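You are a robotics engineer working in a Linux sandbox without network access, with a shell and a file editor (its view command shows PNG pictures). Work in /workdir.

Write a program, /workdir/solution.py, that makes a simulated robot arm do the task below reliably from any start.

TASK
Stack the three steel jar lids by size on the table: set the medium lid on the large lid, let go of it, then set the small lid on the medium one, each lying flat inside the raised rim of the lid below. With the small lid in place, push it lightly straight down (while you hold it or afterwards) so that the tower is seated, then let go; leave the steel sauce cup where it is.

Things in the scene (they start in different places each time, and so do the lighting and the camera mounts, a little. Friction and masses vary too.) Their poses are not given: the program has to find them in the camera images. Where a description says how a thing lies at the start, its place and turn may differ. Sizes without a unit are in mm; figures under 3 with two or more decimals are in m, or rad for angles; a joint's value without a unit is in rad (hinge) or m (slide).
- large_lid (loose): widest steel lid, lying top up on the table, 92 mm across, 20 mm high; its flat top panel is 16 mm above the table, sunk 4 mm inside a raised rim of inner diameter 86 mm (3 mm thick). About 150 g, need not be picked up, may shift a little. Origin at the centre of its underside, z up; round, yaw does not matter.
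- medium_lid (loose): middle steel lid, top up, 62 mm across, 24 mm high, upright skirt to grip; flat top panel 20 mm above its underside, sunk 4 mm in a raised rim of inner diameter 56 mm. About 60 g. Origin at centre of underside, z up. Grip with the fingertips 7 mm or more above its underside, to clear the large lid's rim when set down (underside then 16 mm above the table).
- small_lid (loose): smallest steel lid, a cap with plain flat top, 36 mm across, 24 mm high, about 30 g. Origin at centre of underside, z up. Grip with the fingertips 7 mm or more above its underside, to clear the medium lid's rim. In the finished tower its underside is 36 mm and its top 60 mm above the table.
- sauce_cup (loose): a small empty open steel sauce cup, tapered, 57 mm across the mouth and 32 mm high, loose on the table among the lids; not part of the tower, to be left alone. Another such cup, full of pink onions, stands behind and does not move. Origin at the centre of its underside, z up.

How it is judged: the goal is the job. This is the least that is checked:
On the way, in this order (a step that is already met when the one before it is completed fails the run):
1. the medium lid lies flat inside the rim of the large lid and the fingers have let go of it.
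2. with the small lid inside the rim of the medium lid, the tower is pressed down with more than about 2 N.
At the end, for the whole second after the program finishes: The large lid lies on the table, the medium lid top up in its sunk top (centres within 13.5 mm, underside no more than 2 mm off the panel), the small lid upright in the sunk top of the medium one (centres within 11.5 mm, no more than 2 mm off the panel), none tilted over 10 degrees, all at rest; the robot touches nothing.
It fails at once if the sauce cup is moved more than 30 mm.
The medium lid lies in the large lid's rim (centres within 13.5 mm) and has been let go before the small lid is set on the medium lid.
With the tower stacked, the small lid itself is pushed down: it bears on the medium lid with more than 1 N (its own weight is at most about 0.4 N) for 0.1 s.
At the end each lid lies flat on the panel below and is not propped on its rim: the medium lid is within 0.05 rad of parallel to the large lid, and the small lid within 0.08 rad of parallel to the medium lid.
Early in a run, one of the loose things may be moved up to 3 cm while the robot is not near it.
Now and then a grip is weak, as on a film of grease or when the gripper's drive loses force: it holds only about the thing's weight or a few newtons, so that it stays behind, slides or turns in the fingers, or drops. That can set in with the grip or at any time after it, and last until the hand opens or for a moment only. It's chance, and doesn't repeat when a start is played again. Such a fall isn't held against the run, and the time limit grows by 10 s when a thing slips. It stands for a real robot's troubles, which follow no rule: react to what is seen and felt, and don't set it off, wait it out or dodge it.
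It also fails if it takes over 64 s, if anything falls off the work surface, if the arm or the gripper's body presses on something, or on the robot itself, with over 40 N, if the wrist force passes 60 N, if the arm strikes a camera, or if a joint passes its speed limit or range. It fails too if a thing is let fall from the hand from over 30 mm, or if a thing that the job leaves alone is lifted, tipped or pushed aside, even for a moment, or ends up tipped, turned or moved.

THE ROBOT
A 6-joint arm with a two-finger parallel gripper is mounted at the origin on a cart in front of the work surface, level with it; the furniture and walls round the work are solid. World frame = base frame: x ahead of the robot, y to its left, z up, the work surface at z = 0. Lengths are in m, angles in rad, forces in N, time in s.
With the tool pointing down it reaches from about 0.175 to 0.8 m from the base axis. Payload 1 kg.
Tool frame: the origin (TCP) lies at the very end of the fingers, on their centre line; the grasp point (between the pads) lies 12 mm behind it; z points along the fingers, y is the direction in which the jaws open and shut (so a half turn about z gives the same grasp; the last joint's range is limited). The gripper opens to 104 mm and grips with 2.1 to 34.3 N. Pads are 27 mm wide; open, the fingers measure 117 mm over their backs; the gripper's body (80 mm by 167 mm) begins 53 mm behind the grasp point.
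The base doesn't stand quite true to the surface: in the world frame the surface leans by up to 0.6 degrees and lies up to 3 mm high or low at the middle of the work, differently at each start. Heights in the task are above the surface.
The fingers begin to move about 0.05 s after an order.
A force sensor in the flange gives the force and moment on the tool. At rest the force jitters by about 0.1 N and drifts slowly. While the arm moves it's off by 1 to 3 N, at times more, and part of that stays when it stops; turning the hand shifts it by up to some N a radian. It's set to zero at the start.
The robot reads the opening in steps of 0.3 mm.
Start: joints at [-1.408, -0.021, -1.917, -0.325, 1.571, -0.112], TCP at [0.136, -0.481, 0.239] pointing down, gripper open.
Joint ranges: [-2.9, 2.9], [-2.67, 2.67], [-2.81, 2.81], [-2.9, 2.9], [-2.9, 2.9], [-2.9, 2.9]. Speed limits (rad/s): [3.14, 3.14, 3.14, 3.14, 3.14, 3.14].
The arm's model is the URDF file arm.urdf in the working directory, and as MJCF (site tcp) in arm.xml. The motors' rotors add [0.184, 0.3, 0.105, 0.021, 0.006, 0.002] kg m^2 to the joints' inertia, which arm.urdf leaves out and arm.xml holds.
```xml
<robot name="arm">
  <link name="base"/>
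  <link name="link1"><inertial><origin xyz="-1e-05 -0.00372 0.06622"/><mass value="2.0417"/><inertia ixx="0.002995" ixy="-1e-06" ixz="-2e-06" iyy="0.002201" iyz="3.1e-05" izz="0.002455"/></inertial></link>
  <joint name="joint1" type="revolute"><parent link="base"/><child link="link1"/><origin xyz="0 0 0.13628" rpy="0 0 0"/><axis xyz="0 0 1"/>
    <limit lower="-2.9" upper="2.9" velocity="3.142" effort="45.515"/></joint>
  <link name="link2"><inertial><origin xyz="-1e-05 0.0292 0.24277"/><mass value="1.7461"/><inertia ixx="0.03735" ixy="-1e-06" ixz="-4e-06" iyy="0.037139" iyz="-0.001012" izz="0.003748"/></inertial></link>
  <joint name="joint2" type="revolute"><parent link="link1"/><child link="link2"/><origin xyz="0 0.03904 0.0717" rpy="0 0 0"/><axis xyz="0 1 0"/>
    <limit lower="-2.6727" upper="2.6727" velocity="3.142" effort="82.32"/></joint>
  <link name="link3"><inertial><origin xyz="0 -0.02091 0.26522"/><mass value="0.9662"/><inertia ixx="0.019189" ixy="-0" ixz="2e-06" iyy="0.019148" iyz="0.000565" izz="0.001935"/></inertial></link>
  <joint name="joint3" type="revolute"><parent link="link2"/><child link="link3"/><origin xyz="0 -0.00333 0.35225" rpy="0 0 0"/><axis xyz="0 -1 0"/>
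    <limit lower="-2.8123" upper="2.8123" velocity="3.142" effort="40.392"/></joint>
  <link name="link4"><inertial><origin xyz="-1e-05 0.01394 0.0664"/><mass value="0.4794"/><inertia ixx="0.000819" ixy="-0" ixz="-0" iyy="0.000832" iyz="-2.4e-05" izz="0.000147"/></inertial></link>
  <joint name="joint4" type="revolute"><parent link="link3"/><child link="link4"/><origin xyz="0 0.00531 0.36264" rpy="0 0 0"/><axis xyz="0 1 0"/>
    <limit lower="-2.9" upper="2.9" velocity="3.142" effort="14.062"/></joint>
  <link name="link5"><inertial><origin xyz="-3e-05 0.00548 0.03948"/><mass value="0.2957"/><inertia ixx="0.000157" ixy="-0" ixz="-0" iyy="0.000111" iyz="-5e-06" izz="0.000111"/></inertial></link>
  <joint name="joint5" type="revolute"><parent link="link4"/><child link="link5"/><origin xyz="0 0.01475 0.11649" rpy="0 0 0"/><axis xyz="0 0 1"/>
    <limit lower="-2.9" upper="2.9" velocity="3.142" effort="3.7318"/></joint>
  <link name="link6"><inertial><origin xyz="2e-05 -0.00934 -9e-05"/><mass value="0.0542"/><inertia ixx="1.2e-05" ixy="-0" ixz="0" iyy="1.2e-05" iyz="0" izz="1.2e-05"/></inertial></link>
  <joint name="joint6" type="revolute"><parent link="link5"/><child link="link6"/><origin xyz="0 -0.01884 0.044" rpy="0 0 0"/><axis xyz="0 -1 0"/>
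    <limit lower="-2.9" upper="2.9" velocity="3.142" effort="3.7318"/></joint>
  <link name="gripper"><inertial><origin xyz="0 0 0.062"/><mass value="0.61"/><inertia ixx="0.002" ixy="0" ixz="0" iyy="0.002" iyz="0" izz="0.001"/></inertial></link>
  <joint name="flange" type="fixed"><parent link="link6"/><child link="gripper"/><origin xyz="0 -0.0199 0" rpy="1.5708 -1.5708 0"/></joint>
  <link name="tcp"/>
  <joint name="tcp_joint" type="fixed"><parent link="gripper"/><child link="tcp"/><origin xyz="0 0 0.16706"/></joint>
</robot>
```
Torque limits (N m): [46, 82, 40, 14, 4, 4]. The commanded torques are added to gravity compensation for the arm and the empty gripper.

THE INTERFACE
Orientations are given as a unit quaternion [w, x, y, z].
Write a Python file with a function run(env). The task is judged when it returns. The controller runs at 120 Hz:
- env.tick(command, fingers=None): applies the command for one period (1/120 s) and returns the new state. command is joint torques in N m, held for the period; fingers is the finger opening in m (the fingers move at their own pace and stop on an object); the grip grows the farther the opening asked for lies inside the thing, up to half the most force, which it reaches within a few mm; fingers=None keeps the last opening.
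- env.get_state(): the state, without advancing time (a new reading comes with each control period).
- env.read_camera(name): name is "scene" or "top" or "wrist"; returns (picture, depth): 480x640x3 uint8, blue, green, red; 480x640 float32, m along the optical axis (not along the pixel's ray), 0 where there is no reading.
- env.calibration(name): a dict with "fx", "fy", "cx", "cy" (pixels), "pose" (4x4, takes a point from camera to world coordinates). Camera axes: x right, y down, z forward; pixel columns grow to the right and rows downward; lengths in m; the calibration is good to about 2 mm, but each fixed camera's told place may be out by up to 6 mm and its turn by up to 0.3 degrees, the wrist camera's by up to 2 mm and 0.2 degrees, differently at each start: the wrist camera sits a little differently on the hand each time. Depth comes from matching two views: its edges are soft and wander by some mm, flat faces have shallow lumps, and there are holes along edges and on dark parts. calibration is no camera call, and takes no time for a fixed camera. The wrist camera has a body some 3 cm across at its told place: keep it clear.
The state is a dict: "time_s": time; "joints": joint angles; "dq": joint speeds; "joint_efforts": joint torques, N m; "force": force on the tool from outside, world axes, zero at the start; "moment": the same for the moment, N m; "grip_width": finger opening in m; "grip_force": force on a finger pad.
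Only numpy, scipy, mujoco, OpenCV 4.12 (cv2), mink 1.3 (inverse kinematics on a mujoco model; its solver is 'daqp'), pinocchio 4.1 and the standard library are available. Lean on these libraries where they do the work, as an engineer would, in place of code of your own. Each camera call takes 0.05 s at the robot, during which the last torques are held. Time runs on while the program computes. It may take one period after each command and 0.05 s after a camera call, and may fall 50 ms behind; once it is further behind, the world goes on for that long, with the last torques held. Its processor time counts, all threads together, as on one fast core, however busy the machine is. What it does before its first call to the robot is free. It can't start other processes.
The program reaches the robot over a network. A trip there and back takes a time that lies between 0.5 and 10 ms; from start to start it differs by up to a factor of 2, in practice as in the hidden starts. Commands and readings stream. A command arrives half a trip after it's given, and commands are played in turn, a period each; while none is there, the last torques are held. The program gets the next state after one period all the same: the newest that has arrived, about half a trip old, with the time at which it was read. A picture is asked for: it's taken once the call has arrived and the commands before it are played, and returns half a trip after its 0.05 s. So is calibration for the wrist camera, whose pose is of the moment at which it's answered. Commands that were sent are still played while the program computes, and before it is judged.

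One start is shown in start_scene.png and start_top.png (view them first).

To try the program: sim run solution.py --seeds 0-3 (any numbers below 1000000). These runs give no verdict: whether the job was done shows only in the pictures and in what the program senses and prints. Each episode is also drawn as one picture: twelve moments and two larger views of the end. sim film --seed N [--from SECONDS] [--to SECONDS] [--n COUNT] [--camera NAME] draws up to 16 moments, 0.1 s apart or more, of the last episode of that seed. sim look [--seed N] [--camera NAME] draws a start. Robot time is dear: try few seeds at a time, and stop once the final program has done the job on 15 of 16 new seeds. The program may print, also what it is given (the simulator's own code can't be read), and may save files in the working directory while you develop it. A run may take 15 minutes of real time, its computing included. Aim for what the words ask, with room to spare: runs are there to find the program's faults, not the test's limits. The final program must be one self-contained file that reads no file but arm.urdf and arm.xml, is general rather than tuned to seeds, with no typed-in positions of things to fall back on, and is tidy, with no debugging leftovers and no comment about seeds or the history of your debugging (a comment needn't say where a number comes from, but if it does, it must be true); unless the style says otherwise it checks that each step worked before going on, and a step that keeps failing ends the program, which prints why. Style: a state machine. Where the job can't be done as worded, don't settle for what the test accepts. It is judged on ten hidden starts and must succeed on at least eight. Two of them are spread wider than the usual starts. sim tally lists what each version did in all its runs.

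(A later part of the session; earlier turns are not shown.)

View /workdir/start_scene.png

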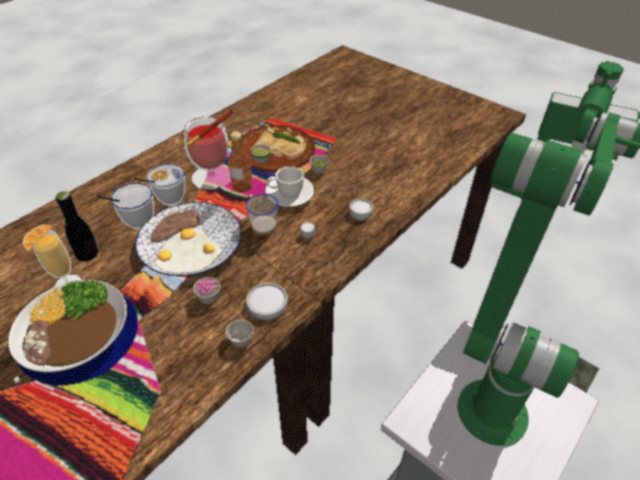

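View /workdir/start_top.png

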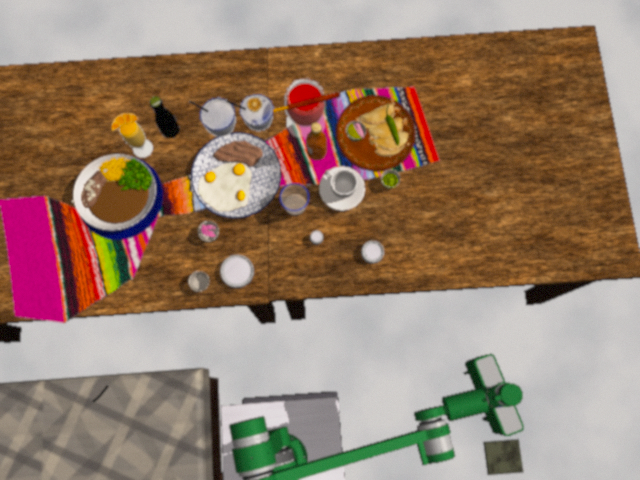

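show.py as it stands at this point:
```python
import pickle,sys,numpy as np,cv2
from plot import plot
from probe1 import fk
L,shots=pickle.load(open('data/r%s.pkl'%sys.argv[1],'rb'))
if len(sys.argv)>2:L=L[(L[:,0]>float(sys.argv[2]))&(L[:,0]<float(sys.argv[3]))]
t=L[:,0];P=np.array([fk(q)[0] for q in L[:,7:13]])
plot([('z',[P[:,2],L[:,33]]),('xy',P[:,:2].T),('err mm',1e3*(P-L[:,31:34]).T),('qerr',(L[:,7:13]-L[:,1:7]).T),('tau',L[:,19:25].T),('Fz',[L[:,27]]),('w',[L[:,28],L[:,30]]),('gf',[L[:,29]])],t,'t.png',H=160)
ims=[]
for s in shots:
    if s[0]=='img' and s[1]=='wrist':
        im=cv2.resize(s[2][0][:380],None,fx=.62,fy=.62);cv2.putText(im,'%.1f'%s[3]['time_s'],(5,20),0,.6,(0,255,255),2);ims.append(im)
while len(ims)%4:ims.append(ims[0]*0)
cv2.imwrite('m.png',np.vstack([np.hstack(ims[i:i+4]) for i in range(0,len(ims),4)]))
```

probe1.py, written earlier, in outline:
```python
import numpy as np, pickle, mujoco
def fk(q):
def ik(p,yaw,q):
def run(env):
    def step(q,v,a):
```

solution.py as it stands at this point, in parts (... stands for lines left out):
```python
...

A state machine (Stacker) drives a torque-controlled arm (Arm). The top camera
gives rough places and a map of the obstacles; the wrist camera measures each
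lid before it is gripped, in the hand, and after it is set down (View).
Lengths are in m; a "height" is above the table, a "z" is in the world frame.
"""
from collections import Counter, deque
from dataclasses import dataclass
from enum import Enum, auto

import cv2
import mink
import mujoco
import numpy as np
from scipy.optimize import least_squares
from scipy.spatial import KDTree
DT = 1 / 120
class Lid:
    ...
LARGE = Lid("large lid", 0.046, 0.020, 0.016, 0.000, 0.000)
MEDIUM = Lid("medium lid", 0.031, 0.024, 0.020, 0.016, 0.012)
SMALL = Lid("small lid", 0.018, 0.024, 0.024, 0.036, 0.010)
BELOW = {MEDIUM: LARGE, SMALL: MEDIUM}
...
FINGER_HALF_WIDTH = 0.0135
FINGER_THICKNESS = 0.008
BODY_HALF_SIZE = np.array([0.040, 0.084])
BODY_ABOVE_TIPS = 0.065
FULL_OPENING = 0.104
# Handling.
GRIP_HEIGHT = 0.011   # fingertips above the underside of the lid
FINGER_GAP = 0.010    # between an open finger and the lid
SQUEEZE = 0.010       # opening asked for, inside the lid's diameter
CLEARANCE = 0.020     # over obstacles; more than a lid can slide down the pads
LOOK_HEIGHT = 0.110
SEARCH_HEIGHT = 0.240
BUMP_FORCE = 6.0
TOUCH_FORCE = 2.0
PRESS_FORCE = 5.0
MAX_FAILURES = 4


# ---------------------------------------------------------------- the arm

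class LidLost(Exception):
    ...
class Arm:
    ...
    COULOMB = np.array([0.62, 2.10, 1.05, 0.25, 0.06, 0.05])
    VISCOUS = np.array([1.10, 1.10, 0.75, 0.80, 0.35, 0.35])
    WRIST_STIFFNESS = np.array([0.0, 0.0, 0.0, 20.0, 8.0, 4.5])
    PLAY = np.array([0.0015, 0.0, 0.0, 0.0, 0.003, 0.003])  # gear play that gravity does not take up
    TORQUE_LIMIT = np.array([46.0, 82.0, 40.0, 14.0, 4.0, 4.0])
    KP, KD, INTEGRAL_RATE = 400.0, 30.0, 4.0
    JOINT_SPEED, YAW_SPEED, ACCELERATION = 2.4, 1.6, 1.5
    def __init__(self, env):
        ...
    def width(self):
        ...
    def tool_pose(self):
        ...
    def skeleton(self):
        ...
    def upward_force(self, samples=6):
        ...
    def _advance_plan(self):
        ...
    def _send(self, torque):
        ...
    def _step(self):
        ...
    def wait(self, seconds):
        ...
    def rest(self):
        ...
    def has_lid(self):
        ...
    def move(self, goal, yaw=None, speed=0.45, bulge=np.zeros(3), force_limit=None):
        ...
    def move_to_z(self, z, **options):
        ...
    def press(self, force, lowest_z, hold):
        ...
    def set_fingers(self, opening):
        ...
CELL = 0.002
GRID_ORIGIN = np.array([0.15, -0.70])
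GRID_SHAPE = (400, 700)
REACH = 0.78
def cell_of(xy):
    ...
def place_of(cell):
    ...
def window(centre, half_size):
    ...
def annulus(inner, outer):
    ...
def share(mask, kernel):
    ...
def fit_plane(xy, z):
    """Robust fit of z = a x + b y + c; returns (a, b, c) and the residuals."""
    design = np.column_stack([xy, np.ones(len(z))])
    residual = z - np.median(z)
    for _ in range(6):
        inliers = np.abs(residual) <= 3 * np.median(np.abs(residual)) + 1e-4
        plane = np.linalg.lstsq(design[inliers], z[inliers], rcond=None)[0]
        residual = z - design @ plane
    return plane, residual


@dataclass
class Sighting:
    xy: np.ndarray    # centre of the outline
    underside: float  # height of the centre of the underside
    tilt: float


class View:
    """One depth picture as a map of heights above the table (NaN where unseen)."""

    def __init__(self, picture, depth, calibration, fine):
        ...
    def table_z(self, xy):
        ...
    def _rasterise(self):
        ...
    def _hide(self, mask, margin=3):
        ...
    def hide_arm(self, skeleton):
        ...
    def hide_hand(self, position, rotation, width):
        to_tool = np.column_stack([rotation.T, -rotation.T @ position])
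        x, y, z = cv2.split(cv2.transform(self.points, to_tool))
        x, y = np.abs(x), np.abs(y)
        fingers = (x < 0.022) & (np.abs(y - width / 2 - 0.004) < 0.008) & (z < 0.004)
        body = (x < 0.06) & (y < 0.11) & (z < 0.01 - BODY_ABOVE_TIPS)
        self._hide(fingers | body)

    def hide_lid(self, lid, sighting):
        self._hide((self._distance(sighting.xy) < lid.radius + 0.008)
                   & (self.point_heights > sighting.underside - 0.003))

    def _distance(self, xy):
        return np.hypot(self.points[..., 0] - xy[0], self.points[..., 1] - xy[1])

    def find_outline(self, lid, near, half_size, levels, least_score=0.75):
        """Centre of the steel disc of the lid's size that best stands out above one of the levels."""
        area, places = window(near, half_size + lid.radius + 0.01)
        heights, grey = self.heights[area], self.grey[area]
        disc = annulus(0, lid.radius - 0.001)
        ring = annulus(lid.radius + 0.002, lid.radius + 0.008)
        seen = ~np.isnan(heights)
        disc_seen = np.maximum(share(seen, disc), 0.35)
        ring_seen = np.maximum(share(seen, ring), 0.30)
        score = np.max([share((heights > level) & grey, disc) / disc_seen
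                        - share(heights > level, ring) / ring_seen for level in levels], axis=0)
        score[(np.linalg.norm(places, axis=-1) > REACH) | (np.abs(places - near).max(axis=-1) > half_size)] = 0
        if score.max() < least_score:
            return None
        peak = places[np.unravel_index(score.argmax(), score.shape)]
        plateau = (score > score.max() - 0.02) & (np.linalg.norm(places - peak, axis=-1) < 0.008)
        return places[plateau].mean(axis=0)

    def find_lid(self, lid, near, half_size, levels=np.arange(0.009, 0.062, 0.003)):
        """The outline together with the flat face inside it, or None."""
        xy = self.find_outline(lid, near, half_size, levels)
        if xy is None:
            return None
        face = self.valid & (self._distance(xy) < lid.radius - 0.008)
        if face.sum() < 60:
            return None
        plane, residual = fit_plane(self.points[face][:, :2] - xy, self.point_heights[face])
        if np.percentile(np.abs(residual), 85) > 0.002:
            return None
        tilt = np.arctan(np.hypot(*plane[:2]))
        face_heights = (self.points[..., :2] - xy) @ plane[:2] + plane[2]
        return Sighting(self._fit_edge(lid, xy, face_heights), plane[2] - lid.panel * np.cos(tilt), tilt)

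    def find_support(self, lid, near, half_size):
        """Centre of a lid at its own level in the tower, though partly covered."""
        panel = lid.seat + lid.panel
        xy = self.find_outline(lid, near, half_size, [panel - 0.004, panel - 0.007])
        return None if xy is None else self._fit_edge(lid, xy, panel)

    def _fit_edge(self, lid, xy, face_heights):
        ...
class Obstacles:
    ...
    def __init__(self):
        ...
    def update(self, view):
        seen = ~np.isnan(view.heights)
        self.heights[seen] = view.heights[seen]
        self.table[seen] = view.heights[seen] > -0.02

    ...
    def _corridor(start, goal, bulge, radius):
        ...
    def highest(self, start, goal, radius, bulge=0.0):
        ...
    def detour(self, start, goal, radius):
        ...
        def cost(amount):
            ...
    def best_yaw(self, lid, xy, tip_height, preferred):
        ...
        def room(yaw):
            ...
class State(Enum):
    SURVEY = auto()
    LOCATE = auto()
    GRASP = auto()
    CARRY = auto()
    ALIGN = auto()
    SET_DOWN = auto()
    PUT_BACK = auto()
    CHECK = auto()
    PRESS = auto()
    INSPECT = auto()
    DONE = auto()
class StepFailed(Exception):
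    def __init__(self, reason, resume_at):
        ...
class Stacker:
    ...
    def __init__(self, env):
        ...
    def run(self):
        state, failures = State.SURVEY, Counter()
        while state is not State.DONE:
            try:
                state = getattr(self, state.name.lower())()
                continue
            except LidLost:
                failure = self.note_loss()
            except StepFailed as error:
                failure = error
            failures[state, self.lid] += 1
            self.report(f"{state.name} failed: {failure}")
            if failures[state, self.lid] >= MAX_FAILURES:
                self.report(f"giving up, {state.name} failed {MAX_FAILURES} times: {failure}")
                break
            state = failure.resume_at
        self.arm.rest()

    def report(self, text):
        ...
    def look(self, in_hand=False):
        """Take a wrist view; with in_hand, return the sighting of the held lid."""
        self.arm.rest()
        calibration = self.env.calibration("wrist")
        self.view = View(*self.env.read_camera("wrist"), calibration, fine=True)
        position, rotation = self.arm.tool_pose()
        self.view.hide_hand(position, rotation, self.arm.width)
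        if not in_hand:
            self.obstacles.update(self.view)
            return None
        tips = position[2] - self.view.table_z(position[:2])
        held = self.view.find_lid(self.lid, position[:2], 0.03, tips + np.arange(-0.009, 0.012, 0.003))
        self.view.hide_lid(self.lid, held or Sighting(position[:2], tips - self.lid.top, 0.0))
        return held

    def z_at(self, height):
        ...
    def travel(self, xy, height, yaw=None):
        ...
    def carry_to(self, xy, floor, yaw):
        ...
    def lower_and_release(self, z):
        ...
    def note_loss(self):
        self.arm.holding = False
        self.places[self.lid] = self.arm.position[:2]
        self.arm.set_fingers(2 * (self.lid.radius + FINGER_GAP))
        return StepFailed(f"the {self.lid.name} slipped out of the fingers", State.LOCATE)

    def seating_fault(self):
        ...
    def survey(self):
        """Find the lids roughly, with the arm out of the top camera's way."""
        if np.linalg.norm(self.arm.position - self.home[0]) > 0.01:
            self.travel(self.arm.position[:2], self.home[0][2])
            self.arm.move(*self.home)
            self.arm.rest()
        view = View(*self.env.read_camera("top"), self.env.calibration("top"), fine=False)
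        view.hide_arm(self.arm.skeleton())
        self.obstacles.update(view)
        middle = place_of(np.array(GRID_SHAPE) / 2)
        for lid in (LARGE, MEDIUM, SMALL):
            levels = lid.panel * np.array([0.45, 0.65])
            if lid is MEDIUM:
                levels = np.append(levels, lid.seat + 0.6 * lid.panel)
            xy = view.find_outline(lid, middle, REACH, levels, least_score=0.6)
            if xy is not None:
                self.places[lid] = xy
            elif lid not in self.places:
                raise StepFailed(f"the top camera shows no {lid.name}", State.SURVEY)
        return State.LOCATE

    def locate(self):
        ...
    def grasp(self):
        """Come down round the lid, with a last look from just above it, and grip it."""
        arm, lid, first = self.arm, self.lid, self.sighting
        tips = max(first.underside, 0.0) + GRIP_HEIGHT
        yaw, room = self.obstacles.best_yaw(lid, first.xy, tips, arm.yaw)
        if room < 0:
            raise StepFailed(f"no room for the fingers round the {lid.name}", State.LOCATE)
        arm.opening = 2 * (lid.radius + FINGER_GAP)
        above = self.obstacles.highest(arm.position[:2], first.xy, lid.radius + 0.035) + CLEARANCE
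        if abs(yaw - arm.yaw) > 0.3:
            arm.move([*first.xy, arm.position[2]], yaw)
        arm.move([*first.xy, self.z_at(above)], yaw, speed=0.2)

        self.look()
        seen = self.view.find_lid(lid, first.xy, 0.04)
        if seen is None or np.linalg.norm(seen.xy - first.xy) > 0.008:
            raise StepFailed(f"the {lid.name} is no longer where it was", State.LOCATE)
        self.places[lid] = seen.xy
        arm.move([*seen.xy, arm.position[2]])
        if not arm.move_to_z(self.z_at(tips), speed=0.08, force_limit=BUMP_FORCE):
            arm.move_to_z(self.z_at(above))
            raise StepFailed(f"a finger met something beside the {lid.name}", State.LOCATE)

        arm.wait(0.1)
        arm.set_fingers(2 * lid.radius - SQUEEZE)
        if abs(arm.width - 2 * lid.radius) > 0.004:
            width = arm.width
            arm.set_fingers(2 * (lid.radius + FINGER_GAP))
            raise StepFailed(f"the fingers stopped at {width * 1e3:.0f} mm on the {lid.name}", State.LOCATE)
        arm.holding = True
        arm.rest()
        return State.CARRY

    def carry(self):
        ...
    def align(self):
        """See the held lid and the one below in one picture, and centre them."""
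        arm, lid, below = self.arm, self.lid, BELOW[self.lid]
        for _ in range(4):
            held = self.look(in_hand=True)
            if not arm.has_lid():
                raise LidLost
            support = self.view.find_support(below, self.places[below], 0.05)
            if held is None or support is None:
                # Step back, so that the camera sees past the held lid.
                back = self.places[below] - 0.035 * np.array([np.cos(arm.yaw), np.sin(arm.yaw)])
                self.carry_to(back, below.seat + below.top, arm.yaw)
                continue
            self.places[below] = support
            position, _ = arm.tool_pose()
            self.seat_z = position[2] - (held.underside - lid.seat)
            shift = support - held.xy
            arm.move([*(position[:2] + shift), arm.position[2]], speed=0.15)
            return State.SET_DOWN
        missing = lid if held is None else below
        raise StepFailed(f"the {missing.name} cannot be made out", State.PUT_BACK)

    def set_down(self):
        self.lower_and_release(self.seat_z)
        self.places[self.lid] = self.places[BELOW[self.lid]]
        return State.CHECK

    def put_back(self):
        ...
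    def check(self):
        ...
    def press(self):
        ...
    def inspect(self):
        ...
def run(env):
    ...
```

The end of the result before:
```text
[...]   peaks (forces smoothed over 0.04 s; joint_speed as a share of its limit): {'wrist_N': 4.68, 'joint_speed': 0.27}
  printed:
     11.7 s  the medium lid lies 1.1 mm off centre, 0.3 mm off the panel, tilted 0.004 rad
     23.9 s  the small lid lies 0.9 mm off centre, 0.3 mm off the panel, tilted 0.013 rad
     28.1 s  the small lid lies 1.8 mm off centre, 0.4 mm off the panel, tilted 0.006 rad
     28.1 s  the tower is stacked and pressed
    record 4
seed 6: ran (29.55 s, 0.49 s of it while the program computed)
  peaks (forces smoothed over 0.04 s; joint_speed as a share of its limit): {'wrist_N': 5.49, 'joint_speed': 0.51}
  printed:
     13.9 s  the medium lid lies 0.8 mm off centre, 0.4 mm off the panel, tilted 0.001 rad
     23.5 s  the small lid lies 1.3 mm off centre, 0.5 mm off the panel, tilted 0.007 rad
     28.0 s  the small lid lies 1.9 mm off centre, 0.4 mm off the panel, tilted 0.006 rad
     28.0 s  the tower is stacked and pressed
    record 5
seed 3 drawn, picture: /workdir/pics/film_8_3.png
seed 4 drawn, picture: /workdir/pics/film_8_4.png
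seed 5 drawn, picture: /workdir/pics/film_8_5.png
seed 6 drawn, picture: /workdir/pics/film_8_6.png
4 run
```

```bash
cd /workdir; python show.py 5; cat > summ.py <<'E'
import pickle,sys,numpy as np
for n in sys.argv[1:]:
    L,sh=pickle.load(open('data/r%s.pkl'%n,'rb'));t=L[:,0]
    g=(abs(L[:,28]-L[:,30]-.01)<.003);k=np.flatnonzero(np.diff(np.r_[0,g,0]))
    print(n,[('%.1f-%.1f'%(t[a],t[b-1]),np.percentile(L[a+12:b-3,29],[0,50]).round(1).tolist()) for a,b in k.reshape(-1,2) if b-a>25],'yaw',L[:,34].min().round(2),L[:,34].max().round(2),'lag',np.unique(np.diff(t).round(3)))
E
python summ.py 0 1 2 3 4 5
```

View /workdir/t.png

View /workdir/m.png

```text
0 [('11.2-15.5', [17.1, 17.1]), ('20.2-24.4', [17.1, 17.1])] yaw -1.29 0.21 lag [0.008 0.058 0.067]
1 [('14.7-20.4', [17.1, 17.1]), ('27.7-32.6', [17.1, 17.1])] yaw -1.99 1.64 lag [0.008 0.058 0.067]
2 [('6.4-10.7', [17.1, 17.1]), ('15.6-20.1', [17.1, 17.1])] yaw -1.29 -0.08 lag [0.008 0.058 0.067 0.117]
3 [('4.8-9.7', [17.1, 17.1]), ('14.8-19.9', [17.1, 17.1])] yaw -1.3 -0.05 lag [0.008 0.058 0.067]
4 [('5.1-10.5', [17.1, 17.1]), ('16.5-22.7', [17.1, 17.1])] yaw -1.29 -0.92 lag [0.008 0.058 0.067]
5 [('7.3-12.6', [17.1, 17.1]), ('18.0-22.4', [17.1, 17.1])] yaw -1.71 0.05 lag [0.008 0.058 0.067 0.117]
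```

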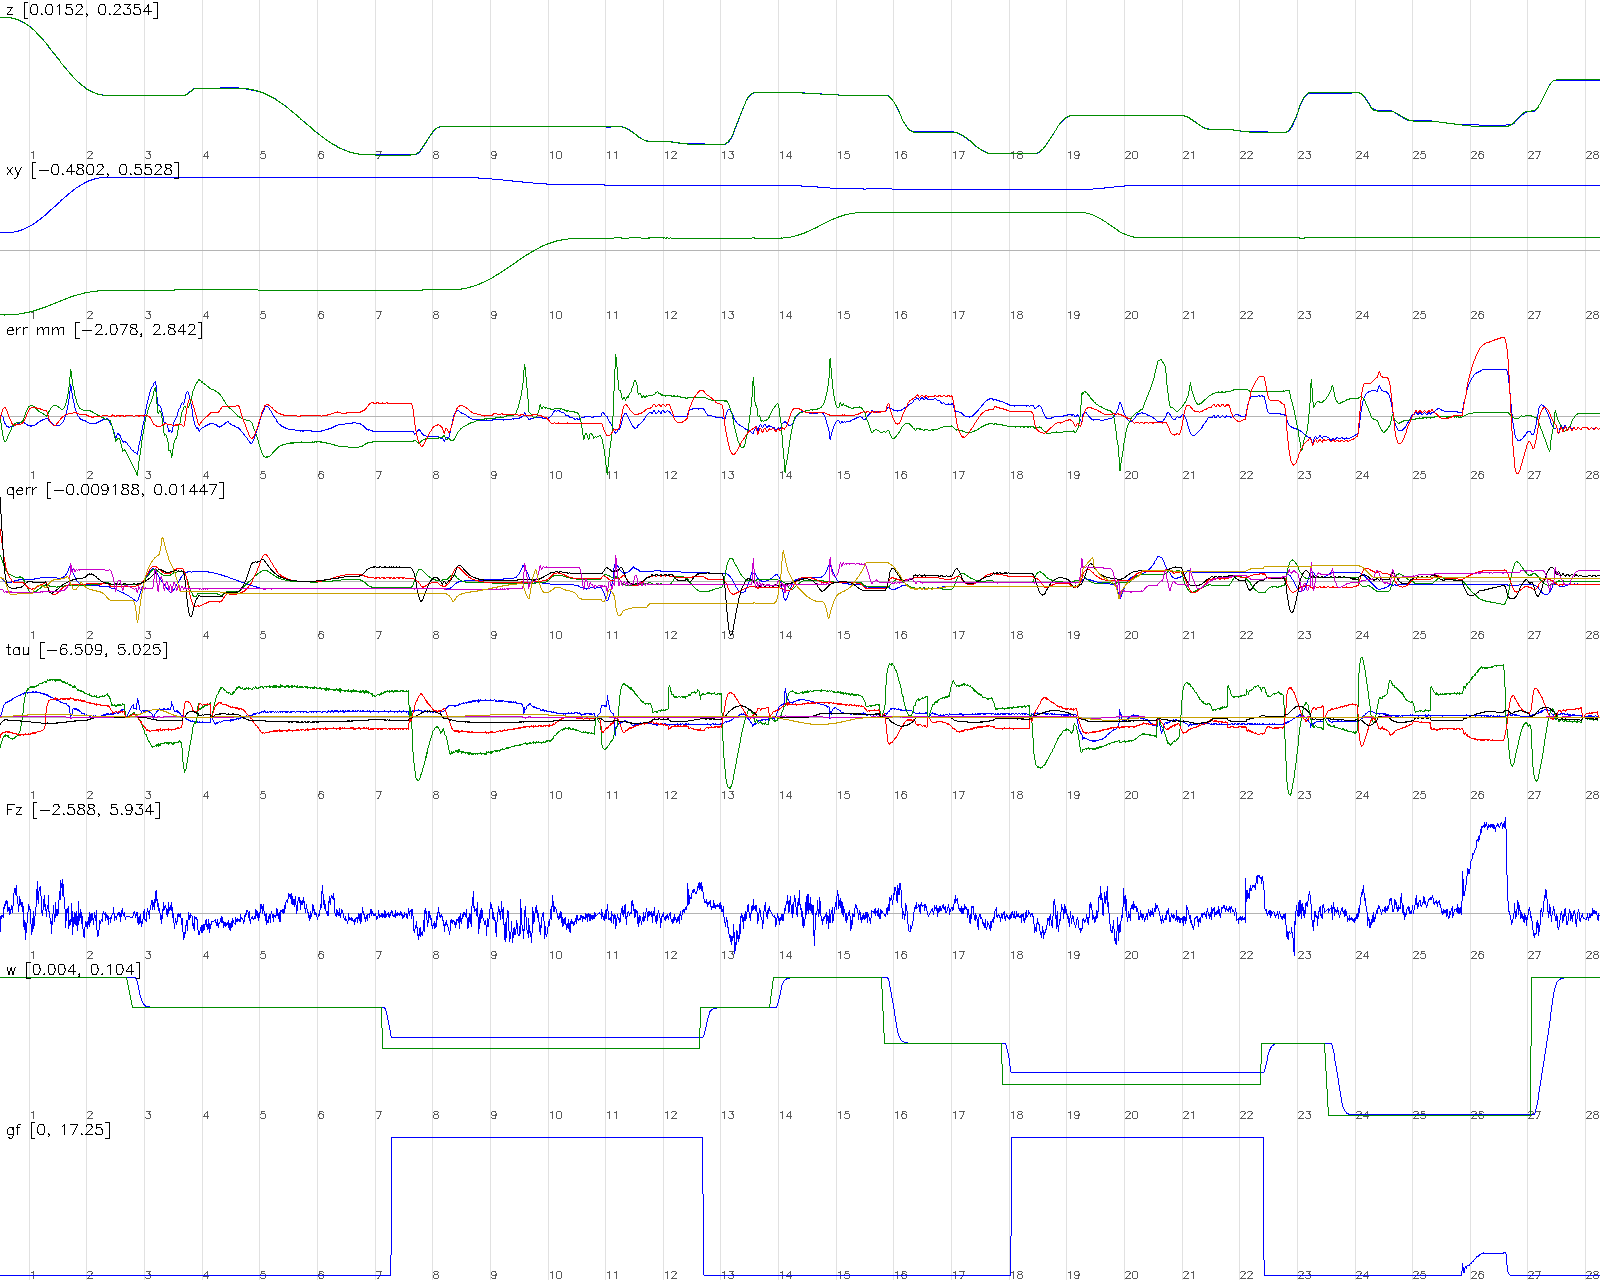

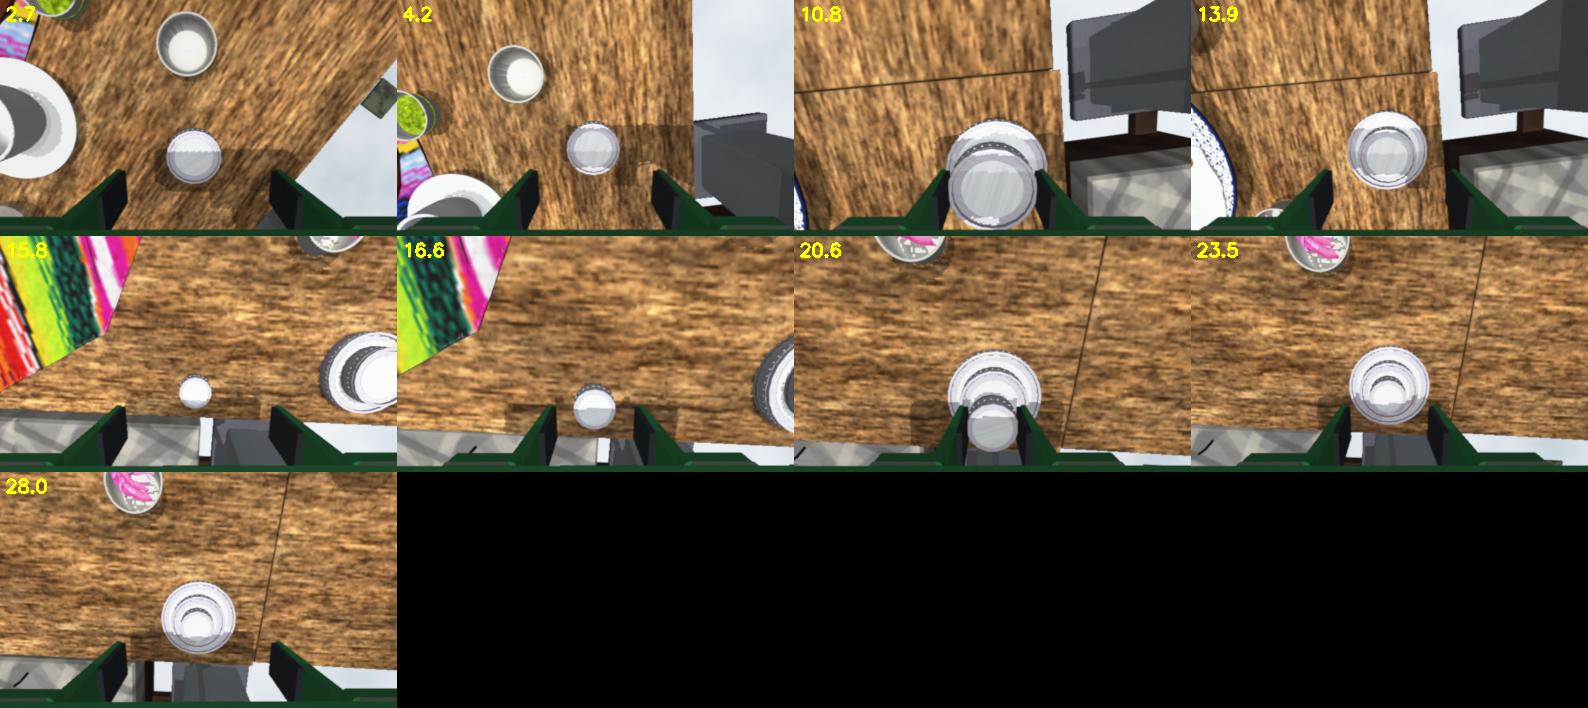

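```bash
cd /workdir; cat > off3.py <<'E'
import pickle,sys,numpy as np,solution as S,cv2
from probe1 import fk
ims=[]
for n in sys.argv[1:]:
  L,shots=pickle.load(open('data/r%s.pkl'%n,'rb'))
  c=0
  for k,s in enumerate(shots):
    if s[0]!='img' or s[1]!='wrist':continue
    st=s[3];v=S.View(*s[2],shots[k-1][2],fine=True);x,Q,J=fk(st['joints']);v.hide_hand(x,Q,st['grip_width'])
    p=cv2.applyColorMap(np.clip(v.point_heights/.12*255,0,255).astype('u1'),cv2.COLORMAP_JET);p[~v.valid]//=3;p[s[2][1]==0]=0
    a,_=S.window(x[:2],.13);h=v.heights[a][:128,:128];q=cv2.applyColorMap(np.clip(np.nan_to_num(h)/.12*255,0,255).astype('u1'),cv2.COLORMAP_JET);q[np.isnan(h)]=0
    ims.append(np.hstack([p[100:400,130:510],cv2.resize(q,(300,300),interpolation=0)]));c+=1
    if c==2:break
cv2.imwrite('m.png',np.vstack([np.hstack(ims[i:i+2]) for i in range(0,len(ims),2)]))
E
python off3.py 5 4 3 1
```

View /workdir/m.png

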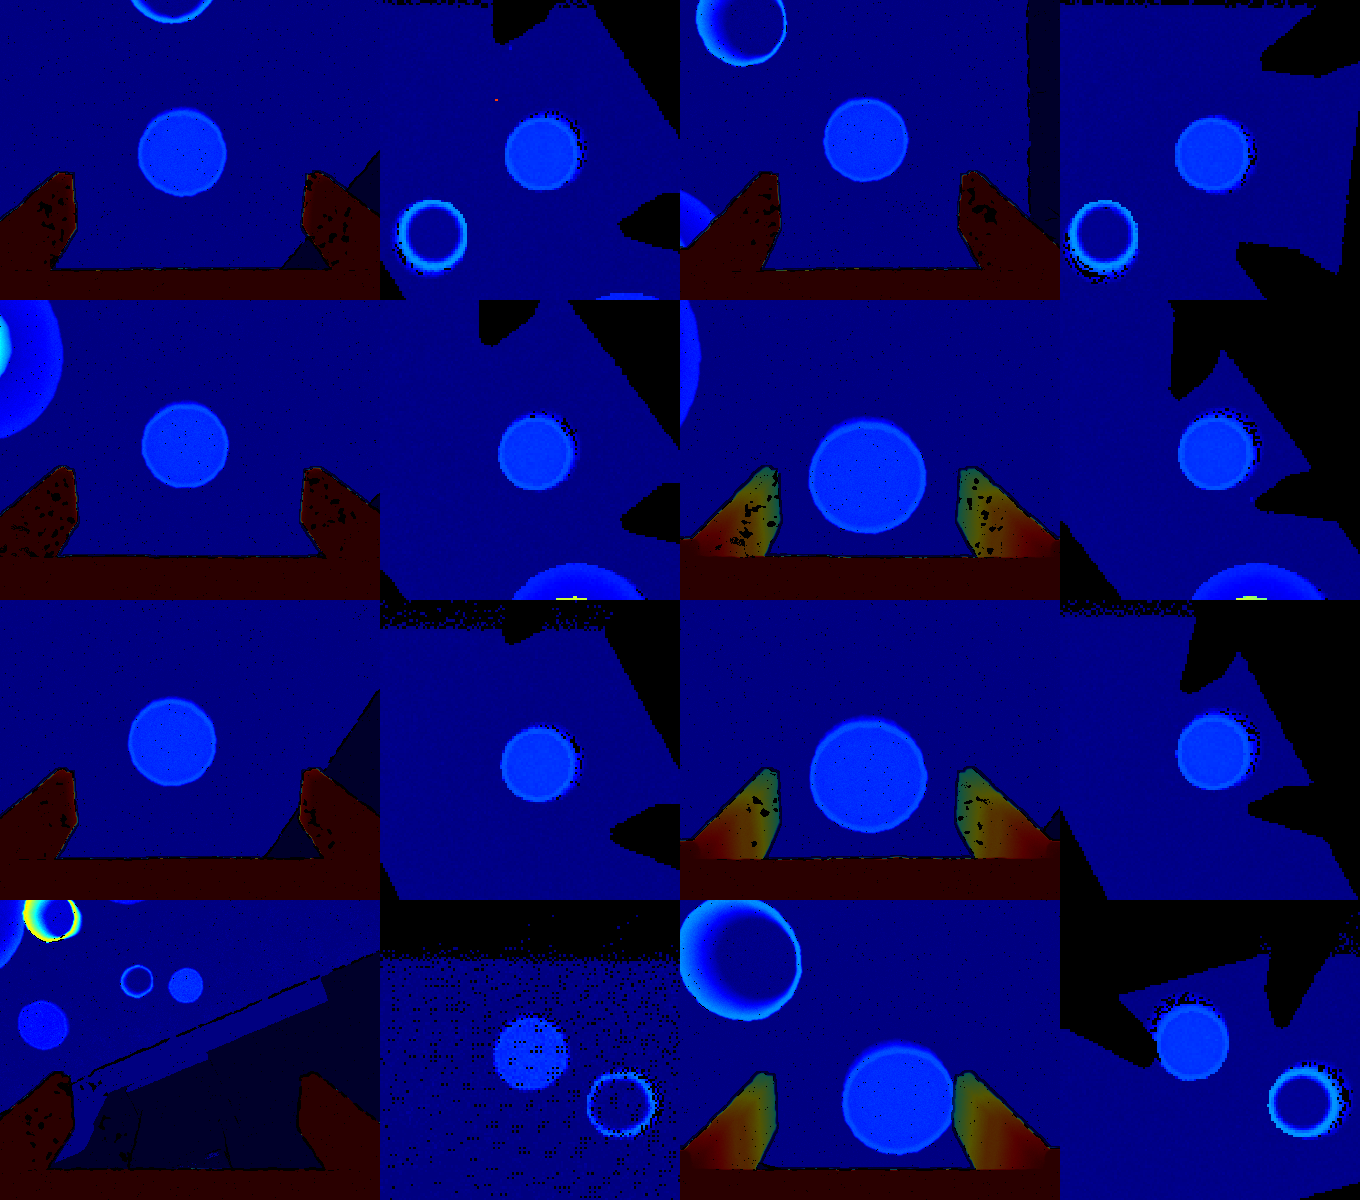

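```bash
cd /workdir; python - <<'E'
s=open('solution.py').read()
def rep(a,b):
    global s
    assert s.count(a)==1,a
    s=s.replace(a,b)
rep("from dataclasses","from contextlib import suppress\nfrom dataclasses")
rep('''        self._hide(fingers | body)
''','''        self._hide(fingers | body, margin=5)
''')
rep('''        fingers = (x < 0.022) & (np.abs(y - width / 2 - 0.004) < 0.008) & (z < 0.004)
''','''        fingers = (x < 0.022) & (np.abs(y - width / 2 - 0.005) < 0.007) & (z < 0.004)
''')
rep('''        self.heights[seen] = view.heights[seen]
''','''        heights = np.where(seen, view.heights, np.float32(-1))
        neighbours = cv2.dilate(heights, np.array([[1, 1, 1], [1, 0, 1], [1, 1, 1]], np.uint8))
        self.heights[seen] = np.minimum(heights, neighbours)[seen]  # a lone spike is a stray reading
''')
rep('''    xy: np.ndarray    # centre of the outline
    underside: float  # height of the centre of the underside
    tilt: float
''','''    xy: np.ndarray    # centre of the top face
    foot: np.ndarray  # centre of the underside; differs from xy when the lid is tilted
    underside: float  # height of that centre
    tilt: float
''')
rep('''    def hide_lid(self, lid, sighting):
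        self._hide((self._distance(sighting.xy) < lid.radius + 0.008)
                   & (self.point_heights > sighting.underside - 0.003))
''','''    def hide_lid(self, lid, xy, underside):
        self._hide((self._distance(xy) < lid.radius + 0.008) & (self.point_heights > underside - 0.003))
''')
rep('''        face_heights = (self.points[..., :2] - xy) @ plane[:2] + plane[2]
        return Sighting(self._fit_edge(lid, xy, face_heights), plane[2] - lid.panel * np.cos(tilt), tilt)
''','''        xy = self._fit_edge(lid, xy, (self.points[..., :2] - xy) @ plane[:2] + plane[2])
        rise = lid.panel * np.cos(tilt)
        return Sighting(xy, xy + rise * plane[:2], plane[2] - rise, tilt)
''')
rep('''        self.view.hide_lid(self.lid, held or Sighting(position[:2], tips - self.lid.top, 0.0))
''','''        if held is not None:
            self.view.hide_lid(self.lid, held.xy, held.underside)
''')
rep('''            if not arm.has_lid():
                raise LidLost
''','''            if not arm.has_lid() or (held is None and arm.state["grip_force"] < 0.05):
                raise LidLost
''')
rep('''            self.seat_z = position[2] - (held.underside - lid.seat)
            shift = support - held.xy
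            arm.move([*(position[:2] + shift), arm.position[2]], speed=0.15)
''','''            lowest_edge = held.underside - lid.radius * np.sin(held.tilt)
            self.seat_z = position[2] - (lowest_edge - lid.seat)
            arm.move([*(position[:2] + support - held.foot), arm.position[2]], speed=0.15)
''')
rep('''        self.places[self.lid] = self.places[BELOW[self.lid]]
''','''        self.places[self.lid] = self.arm.position[:2]
''')
rep('''        self.arm.holding = False
        self.places[self.lid] = self.arm.position[:2]
        self.arm.set_fingers(2 * (self.lid.radius + FINGER_GAP))
        return StepFailed(f"the {self.lid.name} slipped out of the fingers", State.LOCATE)
''','''        """Open and raise the empty hand; a lid lost over its seat may have landed in it."""
        arm, lid = self.arm, self.lid
        arm.holding = False
        self.places[lid] = arm.position[:2]
        arm.set_fingers(2 * (lid.radius + FINGER_GAP))
        arm.move_to_z(max(arm.position[2], self.z_at(LOOK_HEIGHT)), speed=0.25)
        over_seat = np.linalg.norm(self.places[lid] - self.places[BELOW[lid]]) < lid.play
        return StepFailed(f"the {lid.name} slipped out of the fingers", State.CHECK if over_seat else State.LOCATE)
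''')
rep('''        if abs(arm.width - 2 * lid.radius) > 0.004:
            width = arm.width
            arm.set_fingers(2 * (lid.radius + FINGER_GAP))
            raise StepFailed(f"the fingers stopped at {width * 1e3:.0f} mm on the {lid.name}", State.LOCATE)
''','''        width, force = arm.width, arm.state["grip_force"]
        if abs(width - 2 * lid.radius) > 0.004 or force < FIRM_GRIP:
            arm.set_fingers(2 * (lid.radius + FINGER_GAP))
            arm.move_to_z(self.z_at(above), speed=0.15)
            raise StepFailed(f"poor grip on the {lid.name}: {width * 1e3:.0f} mm, {force:.1f} N", State.LOCATE)
''')
rep("BUMP_FORCE = 6.0\n","FIRM_GRIP = 8.0\nBUMP_FORCE = 6.0\n")
rep('''{failure}")
                break
''','''{failure}")
                if self.arm.holding:
                    with suppress(LidLost):
                        self.put_back()
                break
''')
rep('''        if position''' if 0 else '''        position, rotation = self.arm.tool_pose()
        self.view.hide_hand''','''        position, rotation = self.arm.tool_pose()
        self.view.hide_hand''')
rep('''        if score.max() < least_score:''','''        if score.max() < least_score:''')
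open('solution.py','w').write(s)
E
cat > off4.py <<'E'
import pickle,sys,numpy as np,cv2,types
from probe1 import fk
src=open('solution.py').read().replace("        if score.max() < least_score:","        self.dbg=(score,places)\n        if score.max() < least_score:")
S=types.ModuleType('S');sys.modules['S']=S;exec(src,S.__dict__)
def marg(v):
    sc,pl=v.dbg;p=pl[np.unravel_index(sc.argmax(),sc.shape)];o=np.where(np.linalg.norm(pl-p,axis=-1)>.04,sc,0);p2=pl[np.unravel_index(o.argmax(),o.shape)]
    return '%.2f/%.2f@%s'%(sc.max(),o.max(),p2.round(2))
for n in sys.argv[1:]:
  L,shots=pickle.load(open('data/r%s.pkl'%n,'rb'))
  v=S.View(*shots[0][2],shots[1][2],fine=False);out=[]
  for lid in(S.LARGE,S.MEDIUM,S.SMALL):
    lv=lid.panel*np.array([.45,.65])
    if lid is S.MEDIUM:lv=np.append(lv,.028)
    v.find_outline(lid,S.place_of(np.array(S.GRID_SHAPE)/2),S.REACH,lv);out.append(marg(v))
  print(n,out);out=[]
  for k,s in enumerate(shots):
    if s[0]!='img' or s[1]!='wrist':continue
    st=s[3];v=S.View(*s[2],shots[k-1][2],fine=True);x,Q,J=fk(st['joints']);v.hide_hand(x,Q,st['grip_width'])
    lid=S.MEDIUM if 'med' in s[5] else S.SMALL
    if s[4]:
        tips=x[2]-v.table_z(x[:2]);h=v.find_lid(lid,x[:2],.03,tips+np.arange(-.009,.012,.003));a=marg(v)[:4]
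        if h:v.hide_lid(lid,h.xy,h.underside)
        v.find_support(S.BELOW[lid],x[:2],.05);out.append('H'+a+' '+marg(v)[:4])
    else:
        v.find_lid(lid,x[:2],.12);a,_=S.window(x[:2],.07);out.append(marg(v)[:9]+' h%.0f'%(1e3*np.nanmax(v.heights[a])))
  print('   ',out)
E
python off4.py 0 1 2 3 4 5
```

```text
0 ['0.97/0.63@[ 0.71 -0.08]', '0.97/0.61@[ 0.19 -0.46]', '0.99/0.69@[ 0.68 -0.08]']
    ['1.00/0.36 h80', '1.00/0.45 h81', 'H0.99 0.98', '0.99/0.64 h55', '0.99/0.94 h54', '1.00/0.58 h55', 'H0.97 1.00', '1.00/0.40 h63', '1.00/0.38 h63']
1 ['0.95/0.60@[ 0.16 -0.46]', '0.97/0.75@[ 0.18 -0.46]', '0.99/0.62@[ 0.68 -0.07]']
    ['0.99/0.40 h30', '0.98/0.42 h34', '1.00/0.37 h33', '0.99/0.05 h26', 'H0.99 0.97', '1.00/0.23 h42', '1.00/0.33 h26', '1.00/0.34 h59', 'H0.97 1.00', '1.00/0.36 h146', '1.00/0.39 h63']
2 ['0.94/0.59@[ 0.7  -0.09]', '0.97/0.67@[ 0.18 -0.47]', '0.91/0.64@[ 0.72 -0.23]']
    ['0.99/0.67 h25', '0.98/0.74 h26', 'H0.98 0.92', '1.00/0.61 h42', '1.00/0.07 h26', '1.00/0.02 h27', 'H0.97 1.00', '1.00/0.46 h63', '1.00/0.56 h63']
3 ['0.96/0.58@[ 0.16 -0.46]', '0.96/0.81@[ 0.18 -0.46]', '0.99/0.55@[ 0.52 -0.08]']
    ['1.00/0.03 h26', '0.99/0.18 h26', 'H0.98 0.96', '1.00/0.47 h42', '1.00/0.52 h26', '1.00/0.68 h35', 'H0.97 1.00', '1.00/0.42 h63', '1.00/0.34 h63']
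4 ['0.97/0.56@[ 0.17 -0.47]', '0.98/0.62@[ 0.19 -0.46]', '0.94/0.61@[0.51 0.14]']
    ['1.00/0.35 h26', '0.99/0.40 h26', 'H1.00 0.98', '1.00/0.64 h41', '1.00/0.00 h27', '0.99/0.00 h26', 'H0.99 0.99', '1.00/0.40 h62', '1.00/0.34 h63']
5 ['0.98/0.58@[ 0.17 -0.47]', '0.97/0.70@[ 0.18 -0.47]', '1.00/0.68@[0.48 0.07]']
    ['0.99/0.45 h33', '1.00/0.42 h33', 'H0.98 0.83', '1.00/0.19 h42', '1.00/0.09 h26', '1.00/0.15 h26', 'H0.98 1.00', '1.00/0.33 h63', '1.00/0.35 h62']
```

```bash
cd /workdir; python - <<'E'
s=open('solution.py').read()
def rep(a,b):
    global s
    assert s.count(a)==1,a
    s=s.replace(a,b)
rep('''    def find_outline(self, lid, near, half_size, levels, least_score=0.75):
        """Centre of the steel disc of the lid's size that best stands out above one of the levels."""
''','''    def find_outline(self, lid, near, half_size, levels, visible, least_score=0.75):
        """Centre of the steel disc of the lid's size that best stands out above one of the levels.

        A disc of which less than the share `visible` is seen loses score.
        """
''')
rep("share(seen, disc), 0.35)","share(seen, disc), visible)")
rep("share(seen, ring), 0.30)","share(seen, ring), 0.3)")
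rep('''levels=np.arange(0.009, 0.062, 0.003)):
        """The outline together with the flat face inside it, or None."""
        xy = self.find_outline(lid, near, half_size, levels)
''','''levels=np.arange(0.009, 0.062, 0.003), visible=0.8):
        """The outline together with the flat face inside it, or None."""
        xy = self.find_outline(lid, near, half_size, levels, visible)
''')
rep("[panel - 0.004, panel - 0.007])","[panel - 0.004, panel - 0.007], visible=0.3)")
rep("levels, least_score=0.6)","levels, visible=0.8, least_score=0.7)")
rep('''        held = self.view.find_lid(self.lid, position[:2], 0.03, tips + np.arange(-0.009, 0.012, 0.003))
''','''        levels = tips + np.arange(-0.009, 0.012, 0.003)
        held = self.view.find_lid(self.lid, position[:2], 0.03, levels, visible=0.5)
''')
open('solution.py','w').write(s)
E
sed -i 's/S.REACH,lv)/S.REACH,lv,.8)/; s/np.arange(-.009,.012,.003))/np.arange(-.009,.012,.003),.5)/; s/out.append(marg(v)\[:9\]+. h%.0f.%(1e3\*np.nanmax(v.heights\[a\])))/o=S.Obstacles();o.update(v);out.append((marg(v) if float(marg(v)[5:9])>.7 else marg(v)[:9])+" h%.0f"%(1e3*o.heights[a].max()))/' off4.py; python off4.py 0 1 2 3 4 5
```

```text
0 ['0.97/0.63@[ 0.71 -0.08]', '0.97/0.61@[ 0.19 -0.46]', '0.99/0.64@[0.7  0.13]']
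    ['1.00/0.36 h78', '1.00/0.45 h80', 'H0.99 0.98', '0.99/0.64 h55', '0.99/0.63 h54', '1.00/0.56 h55', 'H0.97 1.00', '1.00/0.40 h62', '1.00/0.38 h62']
1 ['0.95/0.55@[ 0.17 -0.47]', '0.97/0.75@[ 0.18 -0.46]', '0.99/0.60@[ 0.68 -0.07]']
    ['0.99/0.40 h28', '0.98/0.42 h33', '1.00/0.37 h32', '0.99/0.05 h25', 'H0.99 0.97', '1.00/0.23 h42', '1.00/0.33 h26', '1.00/0.34 h54', 'H0.97 1.00', '1.00/0.36 h62', '1.00/0.39 h62']
2 ['0.94/0.56@[ 0.7  -0.09]', '0.97/0.67@[ 0.18 -0.47]', '0.91/0.56@[ 0.72 -0.23]']
    ['0.99/0.67 h25', '0.98/0.57 h26', 'H0.98 1.00', '1.00/0.39 h41', '1.00/0.07 h26', '1.00/0.02 h26', 'H0.97 1.00', '1.00/0.46 h62', '1.00/0.48 h62']
3 ['0.96/0.56@[ 0.7  -0.09]', '0.96/0.81@[ 0.18 -0.46]', '0.99/0.55@[ 0.52 -0.08]']
    ['1.00/0.03 h26', '0.99/0.15 h25', 'H0.98 1.00', '1.00/0.47 h41', '1.00/0.52 h26', '1.00/0.68 h35', 'H0.97 1.00', '1.00/0.42 h62', '1.00/0.34 h62']
4 ['0.97/0.55@[ 0.17 -0.47]', '0.98/0.62@[ 0.19 -0.46]', '0.94/0.61@[0.51 0.14]']
    ['1.00/0.35 h25', '0.99/0.40 h25', 'H1.00 0.98', '1.00/0.64 h41', '1.00/0.00 h26', '0.99/0.00 h26', 'H0.99 1.00', '1.00/0.40 h62', '1.00/0.34 h62']
5 ['0.98/0.56@[ 0.17 -0.47]', '0.97/0.70@[ 0.18 -0.47]', '1.00/0.68@[0.48 0.07]']
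    ['0.99/0.45 h33', '1.00/0.42 h33', 'H0.98 0.94', '1.00/0.19 h42', '1.00/0.09 h26', '1.00/0.15 h26', 'H0.98 1.00', '1.00/0.33 h62', '1.00/0.35 h62']
```

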